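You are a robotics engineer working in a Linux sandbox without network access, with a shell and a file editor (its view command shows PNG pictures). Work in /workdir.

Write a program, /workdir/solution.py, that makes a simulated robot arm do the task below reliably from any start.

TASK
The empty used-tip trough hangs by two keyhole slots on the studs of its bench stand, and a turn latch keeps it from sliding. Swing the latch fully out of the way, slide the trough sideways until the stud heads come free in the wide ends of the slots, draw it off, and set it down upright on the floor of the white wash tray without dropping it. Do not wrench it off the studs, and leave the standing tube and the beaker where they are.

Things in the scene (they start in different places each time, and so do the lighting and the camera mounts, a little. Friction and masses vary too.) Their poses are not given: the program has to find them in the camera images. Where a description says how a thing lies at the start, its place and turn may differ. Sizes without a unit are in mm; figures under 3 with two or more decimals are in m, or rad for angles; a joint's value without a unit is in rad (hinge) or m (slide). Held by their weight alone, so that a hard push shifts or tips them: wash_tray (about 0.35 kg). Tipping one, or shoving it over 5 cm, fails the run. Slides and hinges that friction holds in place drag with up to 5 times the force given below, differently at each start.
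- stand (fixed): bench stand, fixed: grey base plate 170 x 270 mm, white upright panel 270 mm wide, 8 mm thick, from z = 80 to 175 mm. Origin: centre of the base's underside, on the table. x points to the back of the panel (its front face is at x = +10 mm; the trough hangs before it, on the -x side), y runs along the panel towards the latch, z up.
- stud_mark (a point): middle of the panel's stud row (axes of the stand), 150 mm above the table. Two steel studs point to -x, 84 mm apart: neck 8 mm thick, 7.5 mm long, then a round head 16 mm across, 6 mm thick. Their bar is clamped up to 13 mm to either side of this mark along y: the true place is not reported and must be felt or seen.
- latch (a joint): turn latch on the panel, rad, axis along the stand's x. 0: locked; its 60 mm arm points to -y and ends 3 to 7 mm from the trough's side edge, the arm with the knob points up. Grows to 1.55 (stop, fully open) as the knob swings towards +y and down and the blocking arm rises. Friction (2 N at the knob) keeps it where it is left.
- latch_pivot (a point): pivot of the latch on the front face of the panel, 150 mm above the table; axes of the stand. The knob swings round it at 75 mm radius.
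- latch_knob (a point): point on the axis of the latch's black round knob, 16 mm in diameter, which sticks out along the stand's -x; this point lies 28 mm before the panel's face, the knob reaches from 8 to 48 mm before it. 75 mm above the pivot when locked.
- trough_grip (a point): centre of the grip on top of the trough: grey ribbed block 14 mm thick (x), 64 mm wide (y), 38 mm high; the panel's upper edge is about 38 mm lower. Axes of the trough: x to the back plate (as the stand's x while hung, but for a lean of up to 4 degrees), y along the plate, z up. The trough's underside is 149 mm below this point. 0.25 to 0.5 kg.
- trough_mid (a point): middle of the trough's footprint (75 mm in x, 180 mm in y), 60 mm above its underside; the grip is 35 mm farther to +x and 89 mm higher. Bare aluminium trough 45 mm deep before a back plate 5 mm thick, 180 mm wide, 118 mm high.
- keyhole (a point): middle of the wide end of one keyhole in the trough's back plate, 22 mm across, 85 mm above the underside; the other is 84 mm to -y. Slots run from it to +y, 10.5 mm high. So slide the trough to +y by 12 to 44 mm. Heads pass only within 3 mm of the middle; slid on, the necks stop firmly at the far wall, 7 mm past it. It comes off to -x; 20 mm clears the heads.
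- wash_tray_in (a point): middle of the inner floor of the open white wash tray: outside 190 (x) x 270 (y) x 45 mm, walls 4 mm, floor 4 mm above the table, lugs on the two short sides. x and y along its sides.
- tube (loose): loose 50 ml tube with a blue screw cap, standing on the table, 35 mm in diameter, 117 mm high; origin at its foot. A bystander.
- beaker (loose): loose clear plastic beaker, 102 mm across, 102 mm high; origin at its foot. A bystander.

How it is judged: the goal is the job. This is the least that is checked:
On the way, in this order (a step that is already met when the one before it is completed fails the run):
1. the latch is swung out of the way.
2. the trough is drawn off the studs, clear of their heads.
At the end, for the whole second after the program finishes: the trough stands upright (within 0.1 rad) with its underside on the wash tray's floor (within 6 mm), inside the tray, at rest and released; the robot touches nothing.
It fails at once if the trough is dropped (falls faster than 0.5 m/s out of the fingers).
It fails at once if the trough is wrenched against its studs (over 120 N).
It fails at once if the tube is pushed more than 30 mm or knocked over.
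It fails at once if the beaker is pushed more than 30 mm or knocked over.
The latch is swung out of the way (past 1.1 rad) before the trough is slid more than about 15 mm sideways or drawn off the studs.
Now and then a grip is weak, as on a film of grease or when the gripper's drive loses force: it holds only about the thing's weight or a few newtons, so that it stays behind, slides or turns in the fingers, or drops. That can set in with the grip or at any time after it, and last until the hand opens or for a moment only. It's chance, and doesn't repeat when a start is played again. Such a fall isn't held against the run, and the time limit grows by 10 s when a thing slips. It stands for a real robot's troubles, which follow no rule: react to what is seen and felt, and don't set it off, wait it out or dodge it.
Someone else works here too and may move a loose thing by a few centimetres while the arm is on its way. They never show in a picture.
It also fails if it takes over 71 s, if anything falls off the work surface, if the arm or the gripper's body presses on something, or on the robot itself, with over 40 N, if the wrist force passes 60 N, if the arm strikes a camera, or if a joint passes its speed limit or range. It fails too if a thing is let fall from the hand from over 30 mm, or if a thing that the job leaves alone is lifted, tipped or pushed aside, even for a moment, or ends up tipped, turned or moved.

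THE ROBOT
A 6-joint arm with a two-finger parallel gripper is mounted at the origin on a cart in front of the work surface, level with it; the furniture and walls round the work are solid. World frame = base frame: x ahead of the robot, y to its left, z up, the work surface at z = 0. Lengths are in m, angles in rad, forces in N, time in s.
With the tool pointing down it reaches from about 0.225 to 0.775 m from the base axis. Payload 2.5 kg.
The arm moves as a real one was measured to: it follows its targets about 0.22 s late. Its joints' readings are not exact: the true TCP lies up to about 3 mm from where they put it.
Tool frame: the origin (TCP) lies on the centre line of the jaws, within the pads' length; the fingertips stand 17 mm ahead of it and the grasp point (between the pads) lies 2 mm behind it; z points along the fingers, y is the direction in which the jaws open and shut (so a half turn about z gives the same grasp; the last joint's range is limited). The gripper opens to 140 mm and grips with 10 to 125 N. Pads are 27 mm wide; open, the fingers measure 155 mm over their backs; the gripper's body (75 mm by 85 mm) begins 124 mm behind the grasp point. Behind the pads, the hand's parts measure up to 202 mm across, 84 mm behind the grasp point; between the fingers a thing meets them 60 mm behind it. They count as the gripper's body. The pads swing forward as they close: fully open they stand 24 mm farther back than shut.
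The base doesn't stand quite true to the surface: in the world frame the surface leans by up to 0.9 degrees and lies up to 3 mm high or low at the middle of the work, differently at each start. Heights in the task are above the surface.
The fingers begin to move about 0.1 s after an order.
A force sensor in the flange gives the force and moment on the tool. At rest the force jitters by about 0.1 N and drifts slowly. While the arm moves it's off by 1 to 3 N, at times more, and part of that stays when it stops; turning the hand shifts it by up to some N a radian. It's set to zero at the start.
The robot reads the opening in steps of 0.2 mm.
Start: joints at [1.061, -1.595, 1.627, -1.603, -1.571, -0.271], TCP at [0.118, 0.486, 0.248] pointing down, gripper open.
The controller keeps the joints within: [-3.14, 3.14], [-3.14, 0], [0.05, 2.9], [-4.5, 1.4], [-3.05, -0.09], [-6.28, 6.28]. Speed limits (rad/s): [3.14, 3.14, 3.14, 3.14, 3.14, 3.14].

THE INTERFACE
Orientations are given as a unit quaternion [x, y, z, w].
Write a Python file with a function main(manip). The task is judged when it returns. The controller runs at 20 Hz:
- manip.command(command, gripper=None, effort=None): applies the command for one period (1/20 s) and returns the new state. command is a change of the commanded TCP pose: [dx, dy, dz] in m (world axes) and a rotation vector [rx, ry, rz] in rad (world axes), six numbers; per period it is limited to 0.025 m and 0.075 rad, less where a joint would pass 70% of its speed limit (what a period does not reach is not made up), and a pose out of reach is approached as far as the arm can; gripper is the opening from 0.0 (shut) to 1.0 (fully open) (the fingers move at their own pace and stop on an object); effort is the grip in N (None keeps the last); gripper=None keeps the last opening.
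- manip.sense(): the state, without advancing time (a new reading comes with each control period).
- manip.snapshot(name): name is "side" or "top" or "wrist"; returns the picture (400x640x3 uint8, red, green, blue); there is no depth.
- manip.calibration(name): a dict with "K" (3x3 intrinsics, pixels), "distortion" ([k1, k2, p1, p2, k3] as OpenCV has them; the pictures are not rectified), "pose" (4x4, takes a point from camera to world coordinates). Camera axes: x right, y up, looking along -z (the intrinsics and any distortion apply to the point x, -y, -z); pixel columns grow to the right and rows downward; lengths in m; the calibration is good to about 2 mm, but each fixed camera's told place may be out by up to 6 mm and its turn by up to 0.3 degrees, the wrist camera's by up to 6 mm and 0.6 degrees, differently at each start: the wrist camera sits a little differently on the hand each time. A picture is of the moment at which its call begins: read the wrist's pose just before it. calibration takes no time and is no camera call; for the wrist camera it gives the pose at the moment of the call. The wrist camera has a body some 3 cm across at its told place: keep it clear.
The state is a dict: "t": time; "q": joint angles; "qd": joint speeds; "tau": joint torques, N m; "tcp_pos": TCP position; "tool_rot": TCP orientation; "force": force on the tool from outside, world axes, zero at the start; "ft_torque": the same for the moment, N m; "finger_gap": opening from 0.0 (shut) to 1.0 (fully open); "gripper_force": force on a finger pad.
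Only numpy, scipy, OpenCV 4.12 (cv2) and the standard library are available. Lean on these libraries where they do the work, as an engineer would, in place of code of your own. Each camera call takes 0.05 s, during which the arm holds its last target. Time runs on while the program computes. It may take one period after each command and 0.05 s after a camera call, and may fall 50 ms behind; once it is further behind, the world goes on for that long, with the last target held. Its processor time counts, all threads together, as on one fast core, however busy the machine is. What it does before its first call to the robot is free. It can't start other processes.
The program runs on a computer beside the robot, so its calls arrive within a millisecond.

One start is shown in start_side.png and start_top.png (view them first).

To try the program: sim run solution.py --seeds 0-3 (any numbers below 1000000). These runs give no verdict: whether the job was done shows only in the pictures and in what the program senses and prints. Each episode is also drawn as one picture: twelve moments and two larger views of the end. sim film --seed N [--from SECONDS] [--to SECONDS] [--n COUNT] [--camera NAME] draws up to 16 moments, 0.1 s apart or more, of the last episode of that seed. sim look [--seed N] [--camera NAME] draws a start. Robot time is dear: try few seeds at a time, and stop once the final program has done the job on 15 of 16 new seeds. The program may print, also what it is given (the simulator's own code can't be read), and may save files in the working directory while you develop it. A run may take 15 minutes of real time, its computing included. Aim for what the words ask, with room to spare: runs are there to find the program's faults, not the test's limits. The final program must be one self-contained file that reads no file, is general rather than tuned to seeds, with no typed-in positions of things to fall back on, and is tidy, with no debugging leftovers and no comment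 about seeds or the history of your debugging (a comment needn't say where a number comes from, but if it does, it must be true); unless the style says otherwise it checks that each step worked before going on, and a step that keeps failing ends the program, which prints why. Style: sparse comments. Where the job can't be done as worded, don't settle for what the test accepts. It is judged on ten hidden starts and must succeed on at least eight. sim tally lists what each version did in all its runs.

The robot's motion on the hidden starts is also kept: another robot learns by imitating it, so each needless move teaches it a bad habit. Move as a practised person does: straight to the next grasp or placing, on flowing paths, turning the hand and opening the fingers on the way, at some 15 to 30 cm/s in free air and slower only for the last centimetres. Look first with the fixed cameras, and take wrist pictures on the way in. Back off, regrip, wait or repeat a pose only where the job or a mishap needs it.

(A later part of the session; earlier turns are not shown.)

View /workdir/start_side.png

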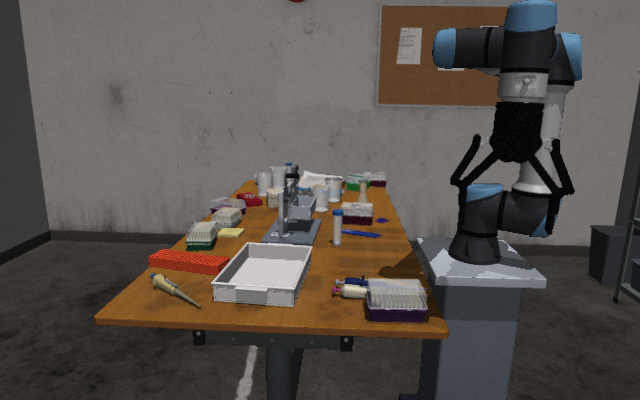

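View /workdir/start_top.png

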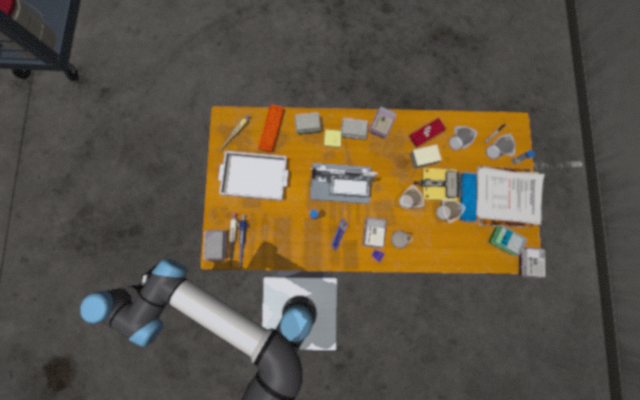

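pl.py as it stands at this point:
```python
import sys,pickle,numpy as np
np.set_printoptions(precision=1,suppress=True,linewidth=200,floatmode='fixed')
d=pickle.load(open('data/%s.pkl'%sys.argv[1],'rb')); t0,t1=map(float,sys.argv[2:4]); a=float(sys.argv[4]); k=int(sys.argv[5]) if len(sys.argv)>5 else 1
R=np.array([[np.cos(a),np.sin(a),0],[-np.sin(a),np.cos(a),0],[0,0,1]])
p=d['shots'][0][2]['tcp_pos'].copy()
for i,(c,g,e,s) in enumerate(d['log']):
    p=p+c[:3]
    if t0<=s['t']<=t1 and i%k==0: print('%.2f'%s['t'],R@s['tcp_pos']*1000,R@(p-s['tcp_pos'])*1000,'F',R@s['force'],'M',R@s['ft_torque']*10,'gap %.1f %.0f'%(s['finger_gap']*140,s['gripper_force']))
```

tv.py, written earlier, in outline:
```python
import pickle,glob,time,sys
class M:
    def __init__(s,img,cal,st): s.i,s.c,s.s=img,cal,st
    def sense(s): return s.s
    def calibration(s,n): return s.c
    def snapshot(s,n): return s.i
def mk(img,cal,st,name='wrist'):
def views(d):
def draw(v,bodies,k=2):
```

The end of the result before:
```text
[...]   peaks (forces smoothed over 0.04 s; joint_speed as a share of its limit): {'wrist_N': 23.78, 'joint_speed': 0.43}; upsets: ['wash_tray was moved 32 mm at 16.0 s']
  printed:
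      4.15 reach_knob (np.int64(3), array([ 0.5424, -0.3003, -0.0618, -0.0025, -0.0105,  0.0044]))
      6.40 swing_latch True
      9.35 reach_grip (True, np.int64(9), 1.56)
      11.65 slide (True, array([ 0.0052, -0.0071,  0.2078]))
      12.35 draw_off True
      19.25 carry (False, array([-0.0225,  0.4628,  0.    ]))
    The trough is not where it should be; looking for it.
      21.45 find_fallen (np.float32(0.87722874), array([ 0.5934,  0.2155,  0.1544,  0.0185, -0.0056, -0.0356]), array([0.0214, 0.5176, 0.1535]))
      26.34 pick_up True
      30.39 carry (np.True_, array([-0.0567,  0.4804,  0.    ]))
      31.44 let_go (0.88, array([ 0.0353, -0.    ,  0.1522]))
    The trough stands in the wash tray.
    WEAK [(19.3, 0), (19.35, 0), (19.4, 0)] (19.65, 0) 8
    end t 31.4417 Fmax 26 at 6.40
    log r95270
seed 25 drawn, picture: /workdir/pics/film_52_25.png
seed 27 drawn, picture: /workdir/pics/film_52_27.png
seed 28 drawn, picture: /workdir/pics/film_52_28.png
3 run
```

```bash
cd /workdir; cat solution.py | sed -n '1,40p'; cat part_motion.py; python3 - <<'E'
import pickle,numpy as np
d=pickle.load(open('/workdir/data/r25940.pkl','rb'))
t=np.array([r['t'] for *_,r in d['log']]);p=np.array([r['tcp_pos'] for *_,r in d['log']])
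v=np.linalg.norm(np.diff(p,axis=0),axis=1)/np.diff(t); print(np.round(v[::2]*100).astype(int))
E
```

```text
"""Unlatch the used-tip trough, take it off its keyhole studs and stand it in the wash tray."""
import itertools

import cv2
import numpy as np
from scipy.ndimage import convolve1d, map_coordinates
from scipy.optimize import approx_fprime, least_squares
from scipy.spatial.transform import Rotation

cv2.setNumThreads(1)

DT = 0.05
FULL_GAP = 0.140
FINGERTIP = 0.017
TURN_RATE = 1.0
CRUISE = 0.26
CLEAR_GAP = 0.045
LIGHT_GRIP, FIRM_GRIP, HARD_GRIP = 12, 70, 125
TRIES = 4

# In the stand's frame.
PIVOT = np.array([0.010, 0.120, 0.150])
KNOB_ARM, KNOB_RADIUS, LATCH_STOP = 0.075, 0.008, 1.55
HUNG_GRIP = np.array([0.0055, -0.035, 0.213])
WALL_PAST_MIDDLE = 0.007
PAST_STAND = 0.245

# In the trough's frame, whose origin is the centre of the grip.
FOOT = np.array([-0.035, 0.0, -0.149])
GRIP_THICKNESS, GRIP_WIDTH = 0.014, 0.064
GRIP_BOX = ([-0.0068, -0.032, -0.019], [0.0068, 0.032, 0.019])
PLATE_BOX = ([-0.0025, -0.090, -0.149], [0.0025, 0.090, -0.031])
BIN_BOX = ([-0.0725, -0.080, -0.149], [-0.0025, 0.080, -0.104])

# In the tray's frame.
TRAY_INSIDE, TRAY_FLOOR = np.array([0.091, 0.131]), 0.004

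# Kinds of edge: a pale thing on the wood, a bright or a dark thing on anything, or any contrast.
PALE, BRIGHT, DARK, ANY = range(4)
X, Y, Z = np.eye(3)


class Arm:
    """Keeps the commanded pose (x, y, z, yaw; a lean from upright) and runs a vision job on the side."""

    def __init__(self, manip):
        self.manip, self.state = manip, manip.sense()
        heading = tool_pose(self.state)[:3, 0]
        self.target = np.r_[self.state["tcp_pos"], np.arctan2(heading[1], heading[0])]
        self.lean, self.wanted_lean = np.zeros(3), np.zeros(3)
        self.opening, self.effort = 1.0, None
        self.job, self.earlier, self.width = None, None, 0.0
        self.forces, self.tare = [], np.zeros(3)

    position = property(lambda self: np.array(self.state["tcp_pos"]))
    gap = property(lambda self: self.state["finger_gap"] * FULL_GAP)
    force = property(lambda self: np.array(self.state["force"]) - self.tare)
    holding = property(lambda self: abs(self.gap - self.width) < 0.006)
    weak = property(lambda self: self.state["gripper_force"] < 0.7 * FIRM_GRIP)

    def zero_force(self):
        self.tare = np.mean(self.forces[-3:], 0)

    def step(self, target=None):
        change = np.zeros(4) if target is None else target - self.target
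        change /= max(1.0, np.linalg.norm(change[:3]) / 0.02, abs(change[3]) / 0.06)
        lean = self.lean + np.clip(self.wanted_lean - self.lean, -0.02, 0.02)
        after, turn, before = Rotation.from_rotvec([lean, change[3] * Z, self.lean])
        self.earlier = self.state
        self.state = self.manip.command(np.r_[change[:3], (after * turn * before.inv()).as_rotvec()],
                                        self.opening, self.effort)
        self.target, self.lean = self.target + change, lean
        self.forces.append(np.array(self.state["force"]))
        if self.job is not None and next(self.job, True):
            self.job = None

    def settle(self, within=0.001):
        for _ in range(12):
            if np.linalg.norm(self.position - self.target[:3]) < within:
                break
            self.step()

    def glide(self, route, speeds, blend=0.4):
        """Generator: flow through route(), which may change as pictures come in; yields the time left."""
        points = np.vstack([self.target, route()])
        legs = np.diff(points, axis=0)
        times = np.maximum(np.linalg.norm(legs[:, :3], axis=1) / speeds, np.abs(legs[:, 3]) / TURN_RATE)
        times = np.r_[0, np.cumsum(times + 1e-6)]
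        clock = np.arange(-blend / 2, times[-1] + blend / 2 + DT, DT)
        weights = np.array([np.interp(clock, times, row) for row in np.eye(len(points))])
        window = np.hanning(2 * round(blend / 2 / DT) + 3)[1:-1]
        weights = convolve1d(weights, window / window.sum(), axis=1, mode="nearest")
        last, index, before = len(clock) - 1, 0, self.state["t"] - DT
        while index < last or np.abs(points[-1] - self.target).max() > 1e-6:
            index = min(last, index + min(2, round((self.state["t"] - before) / DT)))
            before = self.state["t"]
            points[1:] += (0.35 if index < last else 1.0) * (route() - points[1:])
            self.step(weights[:, index] @ points if index < last else points[-1])
            yield (last - index) * DT

    def move(self, goal, speed):
        finish(self.glide(lambda: goal[None], speed))

    def shift(self, change):
        self.step(self.target + np.r_[change, 0])

    def halt(self, offset=0.0):
        """Pull the target back to where the lagging arm is now."""
        self.step(np.r_[self.position + offset, self.target[3]])

    def close(self, effort, width):
        """Shut the fingers; True if they stop on something of about this width."""
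        self.opening, self.effort, self.width = 0.0, effort, width
        self.step()
        self.step()
        self.zero_force()
        for count in range(30):
            before = self.gap
            self.step()
            if count > 0 and abs(self.gap - before) < 0.0005:
                break
        return self.holding

    def open(self, gap):
        self.opening = gap / FULL_GAP
        for _ in range(3):
            self.step()

    def feel(self, direction, distance):
        """Creep straight up (1) or down (-1); the height at which something resists, or None."""
        free = np.mean(self.forces[-3:], 0)[2]
        for _ in range(round(distance / 0.0008)):
            self.shift(direction * 0.0008 * Z)
            if direction * (free - self.forces[-1][2]) > 3:
                height = self.position[2]
                self.halt()
                return height
        return None


class Job:
    def __init__(self, manip):
        self.manip = manip
        self.stand, self.tray = survey(View(manip, "top"))
        fingers = Fingers()
        finish(fingers.look(View(manip, "wrist")))
        self.stand.x[7:13], self.stand.cov[7:13, 7:13] = fingers.x, fingers.cov
        self.arm = Arm(manip)
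        self.stand_fits, self.last_picture = 0, 0.0
        self.hold, self.hold_turn = np.zeros(3), np.pi / 2  # the hand in the trough's frame

    @property
    def side(self):
        """1 if the tray lies beyond the latch, -1 if at the stand's other end."""
        return np.sign(self.local(self.tray.frame()[:3, 3])[1])

    def at(self, point, turn):
        """Hand pose at a point in the stand's frame; the jaws shut along its y, or its x if turned."""
        return np.r_[apply(self.stand.frame(), point), self.stand.yaw + turn]

    def local(self, point):
        return apply(np.linalg.inv(self.stand.frame()), point)

    def held(self, tool):
        """The trough's frame for a pose of the hand."""
        return tool @ pose(0, np.pi * X) @ pose(0, -self.hold_turn * Z) @ pose(-self.hold)

    def glance(self, job, interval=0.3):
        """Take a wrist picture on the move and work it through over the next periods."""
        if self.arm.job is None and self.arm.state["t"] > self.last_picture + interval - DT / 2:
            self.last_picture = self.arm.state["t"]
            self.arm.job = job(View(self.manip, "wrist", self.arm.earlier))

    def finish_glance(self):
        finish(self.arm.job or ())

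    def see_stand(self, view):
        yield from self.stand.look(view, first=self.stand_fits == 0)
        self.stand_fits += self.stand.support > self.stand.needed

    def knob(self, angle):
        return PIVOT + swung(angle) + [-0.031, 0, 0.003]

    def reach_knob(self):
        arm, stand = self.arm, self.stand

        def route():
            knob = self.knob(max(stand.latch, 0.0))
            return np.array([self.at([knob[0] - 0.01, knob[1] + 0.01, 0.30], 0),
                             self.at(knob + 0.02 * Z, 0), self.at(knob, 0)])

        arm.opening, stand.follow_knob = 0.05 / FULL_GAP, True
        for _ in range(2):
            for left in arm.glide(route, [CRUISE, 0.14, 0.07]):
                if left > 0.45 and np.linalg.norm(arm.position[:2] - route()[0, :2]) < 0.13:
                    self.glance(self.see_stand, 0.25)
                elif left <= 0.45 and self.stand_fits == 0:
                    break
            else:
                return
            arm.move(route()[0], 0.14)
            arm.settle()
            self.finish_glance()
            finish(self.see_stand(View(self.manip, "wrist")))
        raise Failure("the wrist camera does not find the stand")

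    def swing_latch(self):
        """Lead the knob round its arc, giving way along the radius, until the stop; True if that is felt."""
        arm, axes = self.arm, self.stand.frame()[:3, :3]
        start = np.clip(self.stand.latch, 0.0, LATCH_STOP - 0.15)
        angles = np.linspace(start, LATCH_STOP - 0.09, 13)[1:]
        points = [self.knob(a) - 0.3 * KNOB_RADIUS * (a - start) * Z for a in angles]  # it rolls up the pads
        arc = np.array([self.at(p, 0) for p in points + [points[-1] - 0.025 * Z]])
        speeds = np.r_[np.minimum(0.25 * (LATCH_STOP - angles + 0.05), 0.11), 0.014]
        give, drag = np.zeros(3), []
        for _ in arm.glide(lambda: arc + np.r_[axes @ give, 0], speeds, 0.3):
            force, radial = axes.T @ arm.force, (self.local(arm.position) - PIVOT) * [0, 1, 1]
            give += 2.5e-5 * (force @ radial) * radial / (radial @ radial)
            near_stop = arm.position[2] < arc[-2, 2] + 0.006 and len(drag) > 4
            stopped = near_stop and force[2] > np.median(drag[-8:]) + 4
            if stopped or np.linalg.norm(force) > 35:
                break
            drag.append(force[2])
        arm.halt(0.001 * Z)
        return stopped

    def reach_grip(self, stop_felt):
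        """From the knob to the trough's grip, checking the latch on the way; False if it is not open."""
        arm, stand = self.arm, self.stand
        start = self.local(arm.target[:3])
        angles = np.arange(0, 1.66, 0.03)
        scores = np.zeros(len(angles))
        stand.follow_knob = False

        def see_latch(view):
            scores[:] += stand.knob_scores(view, angles)
            stand.x[6] = angles[scores.argmax()]
            yield
            yield from self.see_stand(view)

        def route():
            grip = HUNG_GRIP - 0.007 * Z
            return np.array([self.at(start + 0.04 * Z, 0), self.at([-0.02, 0.165, 0.27], 0.35),
                             self.at(grip + 0.065 * Z, np.pi / 2), self.at(grip + 0.02 * Z, np.pi / 2),
                             self.at(grip, np.pi / 2)])

        for left in arm.glide(route, [0.2, CRUISE, CRUISE, 0.14, 0.07]):
            if left > 1.1:
                if self.local(arm.position)[2] > 0.2:
                    self.glance(see_latch)
            elif scores.max() < 0.15 and not stop_felt:
                raise Failure("the latch's stop was not felt and its knob is not in sight")
            elif scores.max() >= 0.15 and stand.latch < (1.3 if stop_felt else 1.48):
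                self.finish_glance()
                stand.loosen([6], 0.1)
                return False
            elif left > 0.5:
                self.glance(self.see_stand)
        return True

    def open_latch(self):
        for _ in range(TRIES):
            self.reach_knob()
            stop_felt = self.arm.close(LIGHT_GRIP, 2 * KNOB_RADIUS) and self.swing_latch()
            self.arm.open(CLEAR_GAP)
            if self.reach_grip(stop_felt):
                return
            print("The latch is not fully open; taking the knob again.")
        raise Failure("the latch does not open")

    def slip(self, view, deepest):
        """How far the trough has moved in the hand, along its length and upwards."""
        frame = self.held(view.tool)
        slips = lattice([Y, Z], np.arange(-0.045, 0.03, 0.001), np.arange(0.003, -deepest, -0.003))
        return slips[Trough(frame, self.stand).scores(view, slips @ frame[:3, :3].T, 2).argmax()]

    def centre_necks(self, may_have_sunk):
        """Take the trough's weight and lift it until the necks are halfway up their openings."""
        arm = self.arm
        arm.shift(((arm.force[2] + 3.7) / 1e4 + 0.0012) * Z)
        if may_have_sunk:
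            hanging = arm.target[2] - 0.0012
            for _ in range(22):
                if arm.force[2] < -9 or arm.weak:
                    break
                arm.shift(0.0007 * Z)
            top = arm.position[2]
            arm.step(np.r_[arm.target[:2], (hanging + top) / 2, arm.target[3]])
            for _ in range(5):
                arm.step()

    def slide(self):
        """Slide until the necks meet the far wall, then back to the middle; False if the grip slips."""
        arm, axes = self.arm, self.stand.frame()[:3, :3]
        lags = [0.0]

        def see_trough(view):
            yield
            lags.append(self.slip(view, 0.007)[1])

        while self.local(arm.position)[1] + self.hold[1] < HUNG_GRIP[1] + 0.062:
            force = axes.T @ arm.force
            if arm.weak or abs(lags[-1]) > 0.008:
                break
            if force[1] < -6:
                back = WALL_PAST_MIDDLE - force[1] / 5500  # the hand has yielded a little
                arm.shift(axes[:, 1] * (axes[:, 1] @ (arm.position - arm.target[:3]) - back))
                for _ in range(4):
                    arm.step()
                self.hold[1] -= lags[-1]
                return not arm.weak
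            self.glance(see_trough, 0.6)
            give = np.clip([3e-5 * force[0], 0, 2e-5 * (force[2] - np.clip(force[2], -7.5, 0))], -3e-4, 3e-4)
            arm.shift(axes @ (give + 0.0012 * Y))
        arm.halt()
        return False

    def draw_off(self):
        """Pull the plate over the heads; if they catch, or the grip weakens in time, go back."""
        arm, outward = self.arm, -self.stand.frame()[:3, 0]
        start = arm.target.copy()
        for _ in range(25):
            drawn = (arm.position - start[:3]) @ outward
            if drawn > 0.015:
                return True
            if arm.force @ outward < -10 or (arm.weak and drawn < 0.008):
                break
            arm.shift(0.0017 * outward)
        arm.step(start)
        arm.settle()
        return False

    def regrip_on_studs(self):
        """Let the trough hang on its studs again and line the fingers up with it."""
        arm = self.arm
        if not arm.weak and arm.force[2] < -1.5:
            for _ in range(12):
                arm.shift(-0.0008 * Z)
                if arm.force[2] > -1.5:
                    break
            arm.halt()
        arm.open(CLEAR_GAP)
        arm.step()
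        self.finish_glance()
        self.hold = np.array([0, 0, -0.007])
        along = self.local(arm.position)[1] + self.slip(View(self.manip, "wrist"), 0.01)[1]
        arm.move(self.at([HUNG_GRIP[0], along, HUNG_GRIP[2] - 0.007], np.pi / 2), 0.08)

    def unhook(self):
        arm = self.arm
        self.hold = np.array([0, 0, -0.007])
        for attempt in range(TRIES):
            if arm.close(FIRM_GRIP, GRIP_THICKNESS) and not arm.weak:
                self.centre_necks(may_have_sunk=attempt > 0)
                if self.slide() and self.draw_off():
                    self.hold[2] = self.local(arm.position)[2] - (HUNG_GRIP[2] + 0.001)
                    return
            print("The trough slipped or caught; taking a new grip.")
            self.regrip_on_studs()
        raise Failure("the trough does not come off its studs")

    def way_out(self, height):
        """Waypoints and speeds that lift the hand to a height and lead the trough past the stand."""
        here, turn = self.local(self.arm.target[:3]), self.arm.target[3] - self.stand.yaw
        if self.side * here[1] > PAST_STAND - 0.01:
            return [self.at([*here[:2], height], turn)], [0.22]
        front = min(here[0], HUNG_GRIP[0] + self.hold[0] - 0.026)
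        return [self.at([front, here[1], min(here[2] + 0.012, height)], turn), self.at([front, here[1], height], turn),
                self.at([front, self.side * PAST_STAND, height], self.hold_turn)], [0.1, 0.22, CRUISE]

    def carry(self):
        """Bring the trough down on the tray's floor; False if it is lost or meets something else."""
        arm, tray = self.arm, self.tray
        height = self.hold[2] - FOOT[2] + (0.185 if self.side > 0 else 0.145)  # over the knob, or the tube
        lead, speeds = self.way_out(height)
        tray.load, sinks = self.held(np.eye(4)), [0.0, 0.0]
        gentle = 0.007 if arm.width == GRIP_THICKNESS else 0.02
        lifted = min(arm.position[2] + 0.03, height - 0.02)

        def route():
            spot = self.hold - FOOT + TRAY_FLOOR * Z
            if self.side > 0:  # the open latch's knob may overhang the tray
                spot[1] += np.clip(0.33 - self.local(tray.frame()[:3, 3])[1], 0, 0.022)
            down = [[*spot[:2], height], spot + 0.05 * Z, spot + gentle * Z]
            return np.array(lead + [np.r_[apply(tray.frame(), p), tray.yaw + self.hold_turn] for p in down])

        def see_tray(view):
            yield from tray.look(view, 0.05)
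            sinks.append(-self.slip(view, 0.04)[2])

        for left in arm.glide(route, speeds + [CRUISE, 0.22, 0.08], 0.5):
            if not arm.holding or np.linalg.norm(arm.force) > 20:
                arm.halt()
                return False
            if arm.position[2] > lifted:
                arm.wanted_lean = np.zeros(3)
            if arm.weak or min(sinks[-2:]) > 0.014:
                gentle, arm.effort = 0.045, HARD_GRIP  # it may hang lower now
            if left > 0.3 and np.linalg.norm(arm.position[:2] - route()[-1, :2]) < 0.1:
                self.glance(see_tray, 0.35)
        floor = route()[-1, 2] - gentle
        touch = arm.feel(-1, gentle + 0.012)
        return touch is None or touch < floor + gentle + 0.005

    def let_go(self):
        """Open and withdraw; the trough, if it is seen where it was left."""
        arm = self.arm
        expected = self.held(tool_pose(arm.state))
        expected[2, 3] = apply(self.tray.frame(), TRAY_FLOOR * Z - FOOT)[2]
        arm.open(arm.gap + 0.03)
        arm.step()
        arm.move(arm.target + [0, 0, 0.08, 0], 0.2)
        self.finish_glance()
        steps = np.arange(-0.03, 0.031, 0.002)
        return find_trough(View(self.manip, "wrist"), self.stand, [expected], lattice([X, Y], steps, steps), 2)

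    def find_fallen(self):
        """Look down on the place where the trough left the hand."""
        arm = self.arm
        last = self.held(tool_pose(arm.state))
        yaw = np.arctan2(last[1, 0], last[0, 0])
        self.finish_glance()
        self.tray.load = None
        above = np.r_[apply(last, [-0.03, 0, 0])[:2], 0.31, yaw]
        clear = np.r_[arm.target[:2], max(arm.target[2], 0.28), arm.target[3]]
        for _ in arm.glide(lambda: np.array([clear, above]), 0.2):
            if arm.position[2] > 0.26:
                arm.opening, arm.wanted_lean = 1.0, np.zeros(3)
        arm.settle()
        view = View(self.manip, "wrist")
        finish(self.tray.look(view, 0.05))
        ground = apply(self.stand.frame(), [*self.local(last[:3, 3])[:2], 0.005])[2]
        foot = np.r_[apply(last, FOOT)[:2], ground]
        steps = np.arange(-0.08, 0.081, 0.005)
        tilts = [0 * X] + [sign * tilt for sign in (-1, 1) for tilt in (0.14 * X, 0.27 * X, 0.25 * Y)]
        frames = [pose(foot + 0.08 * np.linalg.norm(tilt) * Z, (yaw + turn) * Z) @ pose(0, tilt) @ pose(-FOOT)
                  for turn in np.linspace(-0.7, 0.7, 21) for tilt in tilts]
        trough = find_trough(view, self.stand, frames, lattice([X, Y], steps, steps), 3, keep=12)
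        if trough.match < 0.7:
            raise Failure("the trough has fallen and is not seen standing")
        return trough

    def in_tray(self, trough):
        frame = np.linalg.inv(self.tray.frame()) @ trough.frame()
        corners = apply(frame, FOOT + lattice([X, Y], [-0.0375, 0.0375], [-0.09, 0.09]))
        return frame[2, 2] > np.cos(0.08) and (np.abs(corners[:, :2]) < TRAY_INSIDE + 0.003).all()

    def pick_up(self, trough):
        """Take a standing trough by the ends of its grip, which are free even beside the panel."""
        arm, frame = self.arm, trough.frame()
        yaw = np.arctan2(frame[1, 0], frame[0, 0])
        grip = self.local(frame[:3, 3])
        aside = np.clip(-0.02 - grip[0], -0.008, 0) if abs(grip[1]) < 0.2 else 0.0
        self.hold, self.hold_turn = np.array([aside, 0, -0.005]), 0.0
        lean = Rotation.from_matrix(frame[:3, :3] @ pose(0, -yaw * Z)[:3, :3]).as_rotvec()
        arm.opening, arm.wanted_lean = 0.1 / FULL_GAP, lean * (np.linalg.norm(lean) > 0.06)
        route = np.array([[*apply(frame, self.hold + back * Z), yaw] for back in (0.1, 0.055, 0.0)])
        arm.zero_force()
        for _ in arm.glide(lambda: route, [0.15, 0.12, 0.03]):
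            if np.linalg.norm(arm.force) > 12:
                arm.halt()
                return False
        for _ in range(2):
            if arm.close(FIRM_GRIP, GRIP_WIDTH) and not arm.weak:
                return True
            arm.open(0.1)
            arm.step()
        return False

    def deliver(self):
        holding = True
        for _ in range(TRIES):
            if holding and self.carry():
                trough = self.let_go()
                if trough.match > 0.5 and self.in_tray(trough):
                    return
            elif holding and self.arm.holding:
                print("The trough met something; lifting it for another try.")
                continue
            print("The trough is not where it should be; looking for it.")
            trough = self.find_fallen()
            if self.in_tray(trough):
                return
            holding = self.pick_up(trough)
        raise Failure("the trough cannot be stood in the tray")


def main(manip):
    try:
        job = Job(manip)
        job.open_latch()
        job.unhook()
        job.deliver()
        print("The trough stands in the wash tray.")
    except Failure as reason:
        print("Stopped:", reason)
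[ 0  1  5 11 18 22 25 25 26 26 26 26 26 26 26 26 26 26 26 26 26 26 26 26
 26 26 26 21 25 24 16 15 11 11 10  7  5  3  1  0  0  0  2  6  9 10 10 11
 11 10  9  8  6  5  4  3  2  2  2  2  2  1  0  1  1  1  4  9 15 19 22 21
 15 15 14 16 18 15 17 15 16 17 12 12 10 11  9  7  4  2  1  0  0  1  2  2
  2  2  2  2  2  2  2  2  2  1  0  3  3  2  2  3  3  3  3  3  3  2  3  6
 11 16 19 19 18 17 19 23 24 25 26 26 26 26 26 26 26 25 20 22 17 16 23 20
 14 14 10  7  7  5  3  2  1  2  2  1  0  0  0  1  3  9 14 17 15 11]
```

```bash
cd /workdir; python3 pl.py r42479 22.7 23.6 0;echo; python3 pl.py r2543 15.8 16.7 0
```

```text
22.70 [622.9 238.3 169.1] [ -0.4  -0.8 -14.1] F [ 0.4  0.3 -3.6] M [ 0.1 -0.8 -0.1] gap 12.4 68
22.75 [622.8 238.1 165.6] [ -0.3  -0.7 -11.7] F [ 0.6  1.1 -4.1] M [ 0.1 -0.9 -0.0] gap 12.4 68
22.80 [622.6 238.0 162.2] [-0.2 -0.5 -9.0] F [-0.1  1.7 -4.4] M [ 0.1 -0.8 -0.1] gap 12.4 68
22.85 [622.5 237.8 159.5] [-0.0 -0.3 -6.5] F [ 0.3  1.0 -3.6] M [ 0.0 -0.7  0.1] gap 12.4 68
22.90 [622.4 237.7 157.3] [ 0.0 -0.2 -4.4] F [-0.1  0.4 -3.9] M [ 0.1 -0.8 -0.2] gap 12.4 68
22.95 [622.4 237.6 155.8] [ 0.0 -0.1 -2.9] F [ 0.1  0.4 -3.6] M [ 0.1 -0.9  0.0] gap 12.4 68
23.00 [622.3 237.5 154.7] [ 0.1 -0.1 -2.6] F [-0.1  1.0 -3.7] M [ 0.1 -0.7 -0.0] gap 12.4 68
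23.05 [622.3 237.5 153.8] [ 0.1 -0.0 -2.6] F [-0.4  0.6 -3.9] M [ 0.2 -0.8 -0.1] gap 12.4 68
23.10 [622.3 237.5 153.2] [ 0.1 -0.0 -2.7] F [-0.2  0.6 -3.4] M [ 0.2 -0.8 -0.2] gap 12.4 68
23.15 [622.3 237.4 152.5] [ 0.2 -0.0 -2.8] F [-0.0  0.6 -3.4] M [ 0.1 -0.8 -0.1] gap 12.4 68
23.20 [622.3 237.4 151.7] [ 0.2  0.0 -2.9] F [ 0.2  0.4 -3.4] M [ 0.2 -0.8 -0.0] gap 12.4 68
23.25 [622.3 237.4 151.0] [ 0.2  0.0 -2.9] F [ 0.4  0.9 -1.0] M [ 0.7 -1.4 -0.1] gap 12.4 69
23.30 [622.5 237.4 150.7] [-0.1 -0.0 -3.5] F [-2.3 -0.1  9.1] M [-2.7  9.2  0.1] gap 12.4 70
23.35 [622.7 237.5 150.6] [-0.2 -0.0  0.1] F [-3.5 -0.7 15.4] M [-4.5 14.3  0.1] gap 12.4 71
23.40 [622.8 237.5 150.6] [-0.3 -0.0  0.1] F [-4.0 -0.6 15.7] M [-4.9 16.6  0.1] gap 12.4 71
23.45 [622.7 237.5 150.7] [-0.2 -0.0  0.0] F [-3.0 -0.5 11.3] M [-3.9 13.7  0.1] gap 12.4 70
23.50 [622.5 237.5 150.3] [-0.0 -0.0  0.4] F [-0.8  0.5 -0.5] M [-0.1  0.6 -0.1] gap 22.3 0
23.55 [622.4 237.5 150.2] [ 0.0 -0.0  0.6] F [-0.1  0.4 -0.2] M [-0.1  0.1 -0.1] gap 34.7 0
23.60 [622.5 237.4 150.3] [ 0.0 -0.0  0.6] F [-0.2  0.5 -0.2] M [-0.0 -0.2 -0.1] gap 42.0 0

15.80 [529.6 252.9 173.0] [ -1.6 -14.7 -15.1] F [-0.5  0.3 -2.9] M [ 0.4 -0.6 -0.3] gap 12.4 68
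15.85 [529.3 249.5 169.7] [ -1.4 -13.2 -13.4] F [-0.2  0.5 -2.7] M [ 0.1 -0.7 -0.2] gap 12.4 68
15.90 [528.9 246.1 166.3] [ -1.2 -11.1 -10.9] F [ 0.1 -1.0 -3.1] M [-0.3 -0.7 -0.0] gap 12.4 68
15.95 [528.5 243.1 163.2] [-0.7 -8.9 -8.3] F [-0.5 -0.5 -3.3] M [-0.6 -0.5 -0.0] gap 12.4 68
16.00 [528.2 240.6 160.6] [-0.3 -7.0 -5.9] F [-0.3 -0.7 -3.5] M [-0.5 -0.5 -0.0] gap 12.4 68
16.05 [528.0 238.6 158.7] [-0.0 -6.0 -4.0] F [-0.7 -0.6 -3.7] M [-0.4 -0.5 -0.3] gap 12.4 68
16.10 [527.9 236.9 157.2] [ 0.1 -4.3 -3.4] F [-0.6 -0.9 -3.1] M [-0.2 -0.5 -0.2] gap 12.4 68
16.15 [527.9 235.6 156.2] [ 0.1 -3.0 -3.2] F [-0.7 -0.5 -3.1] M [-0.2 -0.7 -0.2] gap 12.4 68
16.20 [527.9 234.6 155.4] [ 0.1 -2.0 -3.2] F [-0.7 -0.8 -3.5] M [-0.1 -0.6 -0.1] gap 12.4 68
16.25 [527.9 233.9 154.6] [ 0.1 -1.3 -3.1] F [-0.5 -0.7 -3.2] M [-0.1 -0.8 -0.1] gap 12.4 68
16.30 [527.9 233.4 153.8] [ 0.1 -0.9 -3.1] F [ 0.0 -0.2 -3.6] M [ 0.1 -0.8  0.0] gap 12.4 68
16.35 [527.8 233.1 153.0] [ 0.2 -0.5 -3.1] F [-0.2 -0.3 -3.8] M [ 0.2 -0.7 -0.0] gap 12.4 68
16.40 [527.9 232.9 152.3] [ 0.1 -0.3 -3.2] F [-0.9 -1.4  2.3] M [-0.6  2.2  0.1] gap 12.4 69
16.45 [528.2 232.9 152.1] [-0.3  0.1  0.2] F [-3.3 -1.5 13.9] M [-1.3 12.1  0.4] gap 12.4 71
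16.50 [528.4 232.8 152.1] [-0.4  0.1  0.2] F [-3.9 -1.8 14.8] M [-1.6 15.3  0.3] gap 12.4 71
16.55 [528.3 232.9 152.1] [-0.3  0.1  0.2] F [-3.0 -0.8 10.1] M [ 1.0 10.9  0.2] gap 12.4 70
16.60 [528.1 232.9 151.8] [-0.1  0.1  0.5] F [-0.6 -0.6 -0.3] M [-0.1  0.3 -0.1] gap 22.3 0
16.65 [527.9 232.9 151.8] [-0.0  0.1  0.5] F [-0.5 -0.1 -0.4] M [ 0.1  0.1 -0.1] gap 34.7 0
16.70 [527.9 232.9 151.9] [-0.0  0.0  0.6] F [-0.7 -0.3  0.3] M [-0.0  0.0 -0.1] gap 42.0 0
```

```bash
cd /workdir; cat > t7.py <<'E'
from tv import *
ims=[]
for f in sorted(glob.glob('data/r*')):
    d=pickle.load(open(f,'rb')); V=views(d)
    s,tr=survey(V[0]); F=Fingers(); finish(F.look(V[1])); s.x[7:13]=F.x; s.cov[7:13,7:13]=F.cov; n=0
    for i in range(2,5): finish(s.look(V[i],n==0)); n+=s.support>.55
    tr.load=pose(0,np.pi*X)@pose(0,-np.pi/2*Z)@pose([0,0,.007]); x0=tr.x.copy(); o=[]
    for v in V[2:]:
        if v.on_wrist and v.gap<.02 and np.linalg.norm(v.tool[:2,3]-tr.x[:2])<.16:
            finish(tr.look(v,.05)); o.append('%.2f(%d,%d)'%(tr.support,*((tr.x-x0)[:2]*1000)))
            if 'r2543' in f: ims.append(draw(v,[tr])[:700,300:1000])
    print(f[5:],*o)
cv2.imwrite('pics/m0.png',grid(ims,2))
E
OMP_NUM_THREADS=1 python3 t7.py
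```

View /workdir/pics/m0.png

```text
r13784.pkl 1.00(2,-4) 1.00(0,-4) 1.00(0,-4) 1.00(0,-4)
r14959.pkl 0.97(-1,-9) 0.97(0,-9) 0.96(0,-9) 0.69(0,-9)
r18023.pkl 0.94(-6,0) 1.00(-6,-4) 1.00(-5,-4) 1.00(-5,-4)
r21616.pkl 1.00(-3,-2) 0.84(-2,2) 1.00(-2,1) 1.00(-3,2) 0.69(-3,1) 0.59(-1,1)
r2543.pkl 0.74(-25,3) 0.59(-25,4) 0.83(-27,-24) 0.62(-26,-24)
r25940.pkl 1.00(19,0) 1.00(19,0) 1.00(19,0) 1.00(20,0)
r31181.pkl 0.89(2,0) 1.00(3,-4) 1.00(3,-4) 1.00(3,-4) 1.00(3,-5) 1.00(3,-5)
r39996.pkl
r41404.pkl 1.00(-6,-3) 1.00(-6,-3) 1.00(-6,-3)
r41844.pkl 0.97(-28,-9) 0.98(-28,-10) 0.95(-28,-11) 0.95(-27,-11)
r42479.pkl 0.89(-6,-9) 1.00(-6,-7) 1.00(-7,-9) 1.00(-6,-9)
r42508.pkl 1.00(11,2) 1.00(9,2) 1.00(9,2) 1.00(9,2)
r48133.pkl 1.00(-19,22) 1.00(-18,22) 0.99(-18,25) 1.00(-18,25) 1.00(-17,25) 1.00(-17,26)
r48741.pkl
r53128.pkl 1.00(-2,2) 1.00(-2,3) 1.00(-2,3) 1.00(-2,3)
r57418.pkl 1.00(-5,0) 1.00(-5,1) 1.00(-6,2) 1.00(-5,1) 1.00(-5,1) 1.00(-4,1)
r610.pkl 1.00(6,0) 1.00(7,1) 1.00(6,2) 1.00(6,2) 1.00(6,1) 1.00(6,1)
r63176.pkl 0.89(-5,-5) 0.98(-5,-1) 0.98(-5,-2) 0.98(-5,-1)
r67318.pkl 1.00(-2,2) 1.00(-2,4) 1.00(-1,4) 0.98(-1,3)
r75204.pkl 1.00(-6,-2) 1.00(-6,0) 1.00(-6,0) 1.00(-5,0) 1.00(-5,0) 0.78(11,-1)
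r76228.pkl 1.00(6,-2) 1.00(6,-1) 1.00(6,-1) 1.00(7,-1)
r78720.pkl
r79351.pkl 1.00(24,10) 1.00(25,13) 1.00(25,12) 1.00(25,12)
r81763.pkl 1.00(-8,-2) 1.00(-7,-1) 1.00(-7,-1) 1.00(-7,-1)
r82699.pkl 1.00(0,2) 1.00(0,3) 1.00(0,3) 1.00(8,16)
r86765.pkl 0.80(-19,-3) 0.82(-18,-4) 0.79(-18,-4) 0.78(-17,-4)
r8841.pkl 1.00(19,24) 1.00(19,24) 1.00(18,24) 1.00(19,24)
r94383.pkl 1.00(-4,0) 1.00(-4,0) 1.00(-4,0) 0.98(-4,0)
r95270.pkl
```

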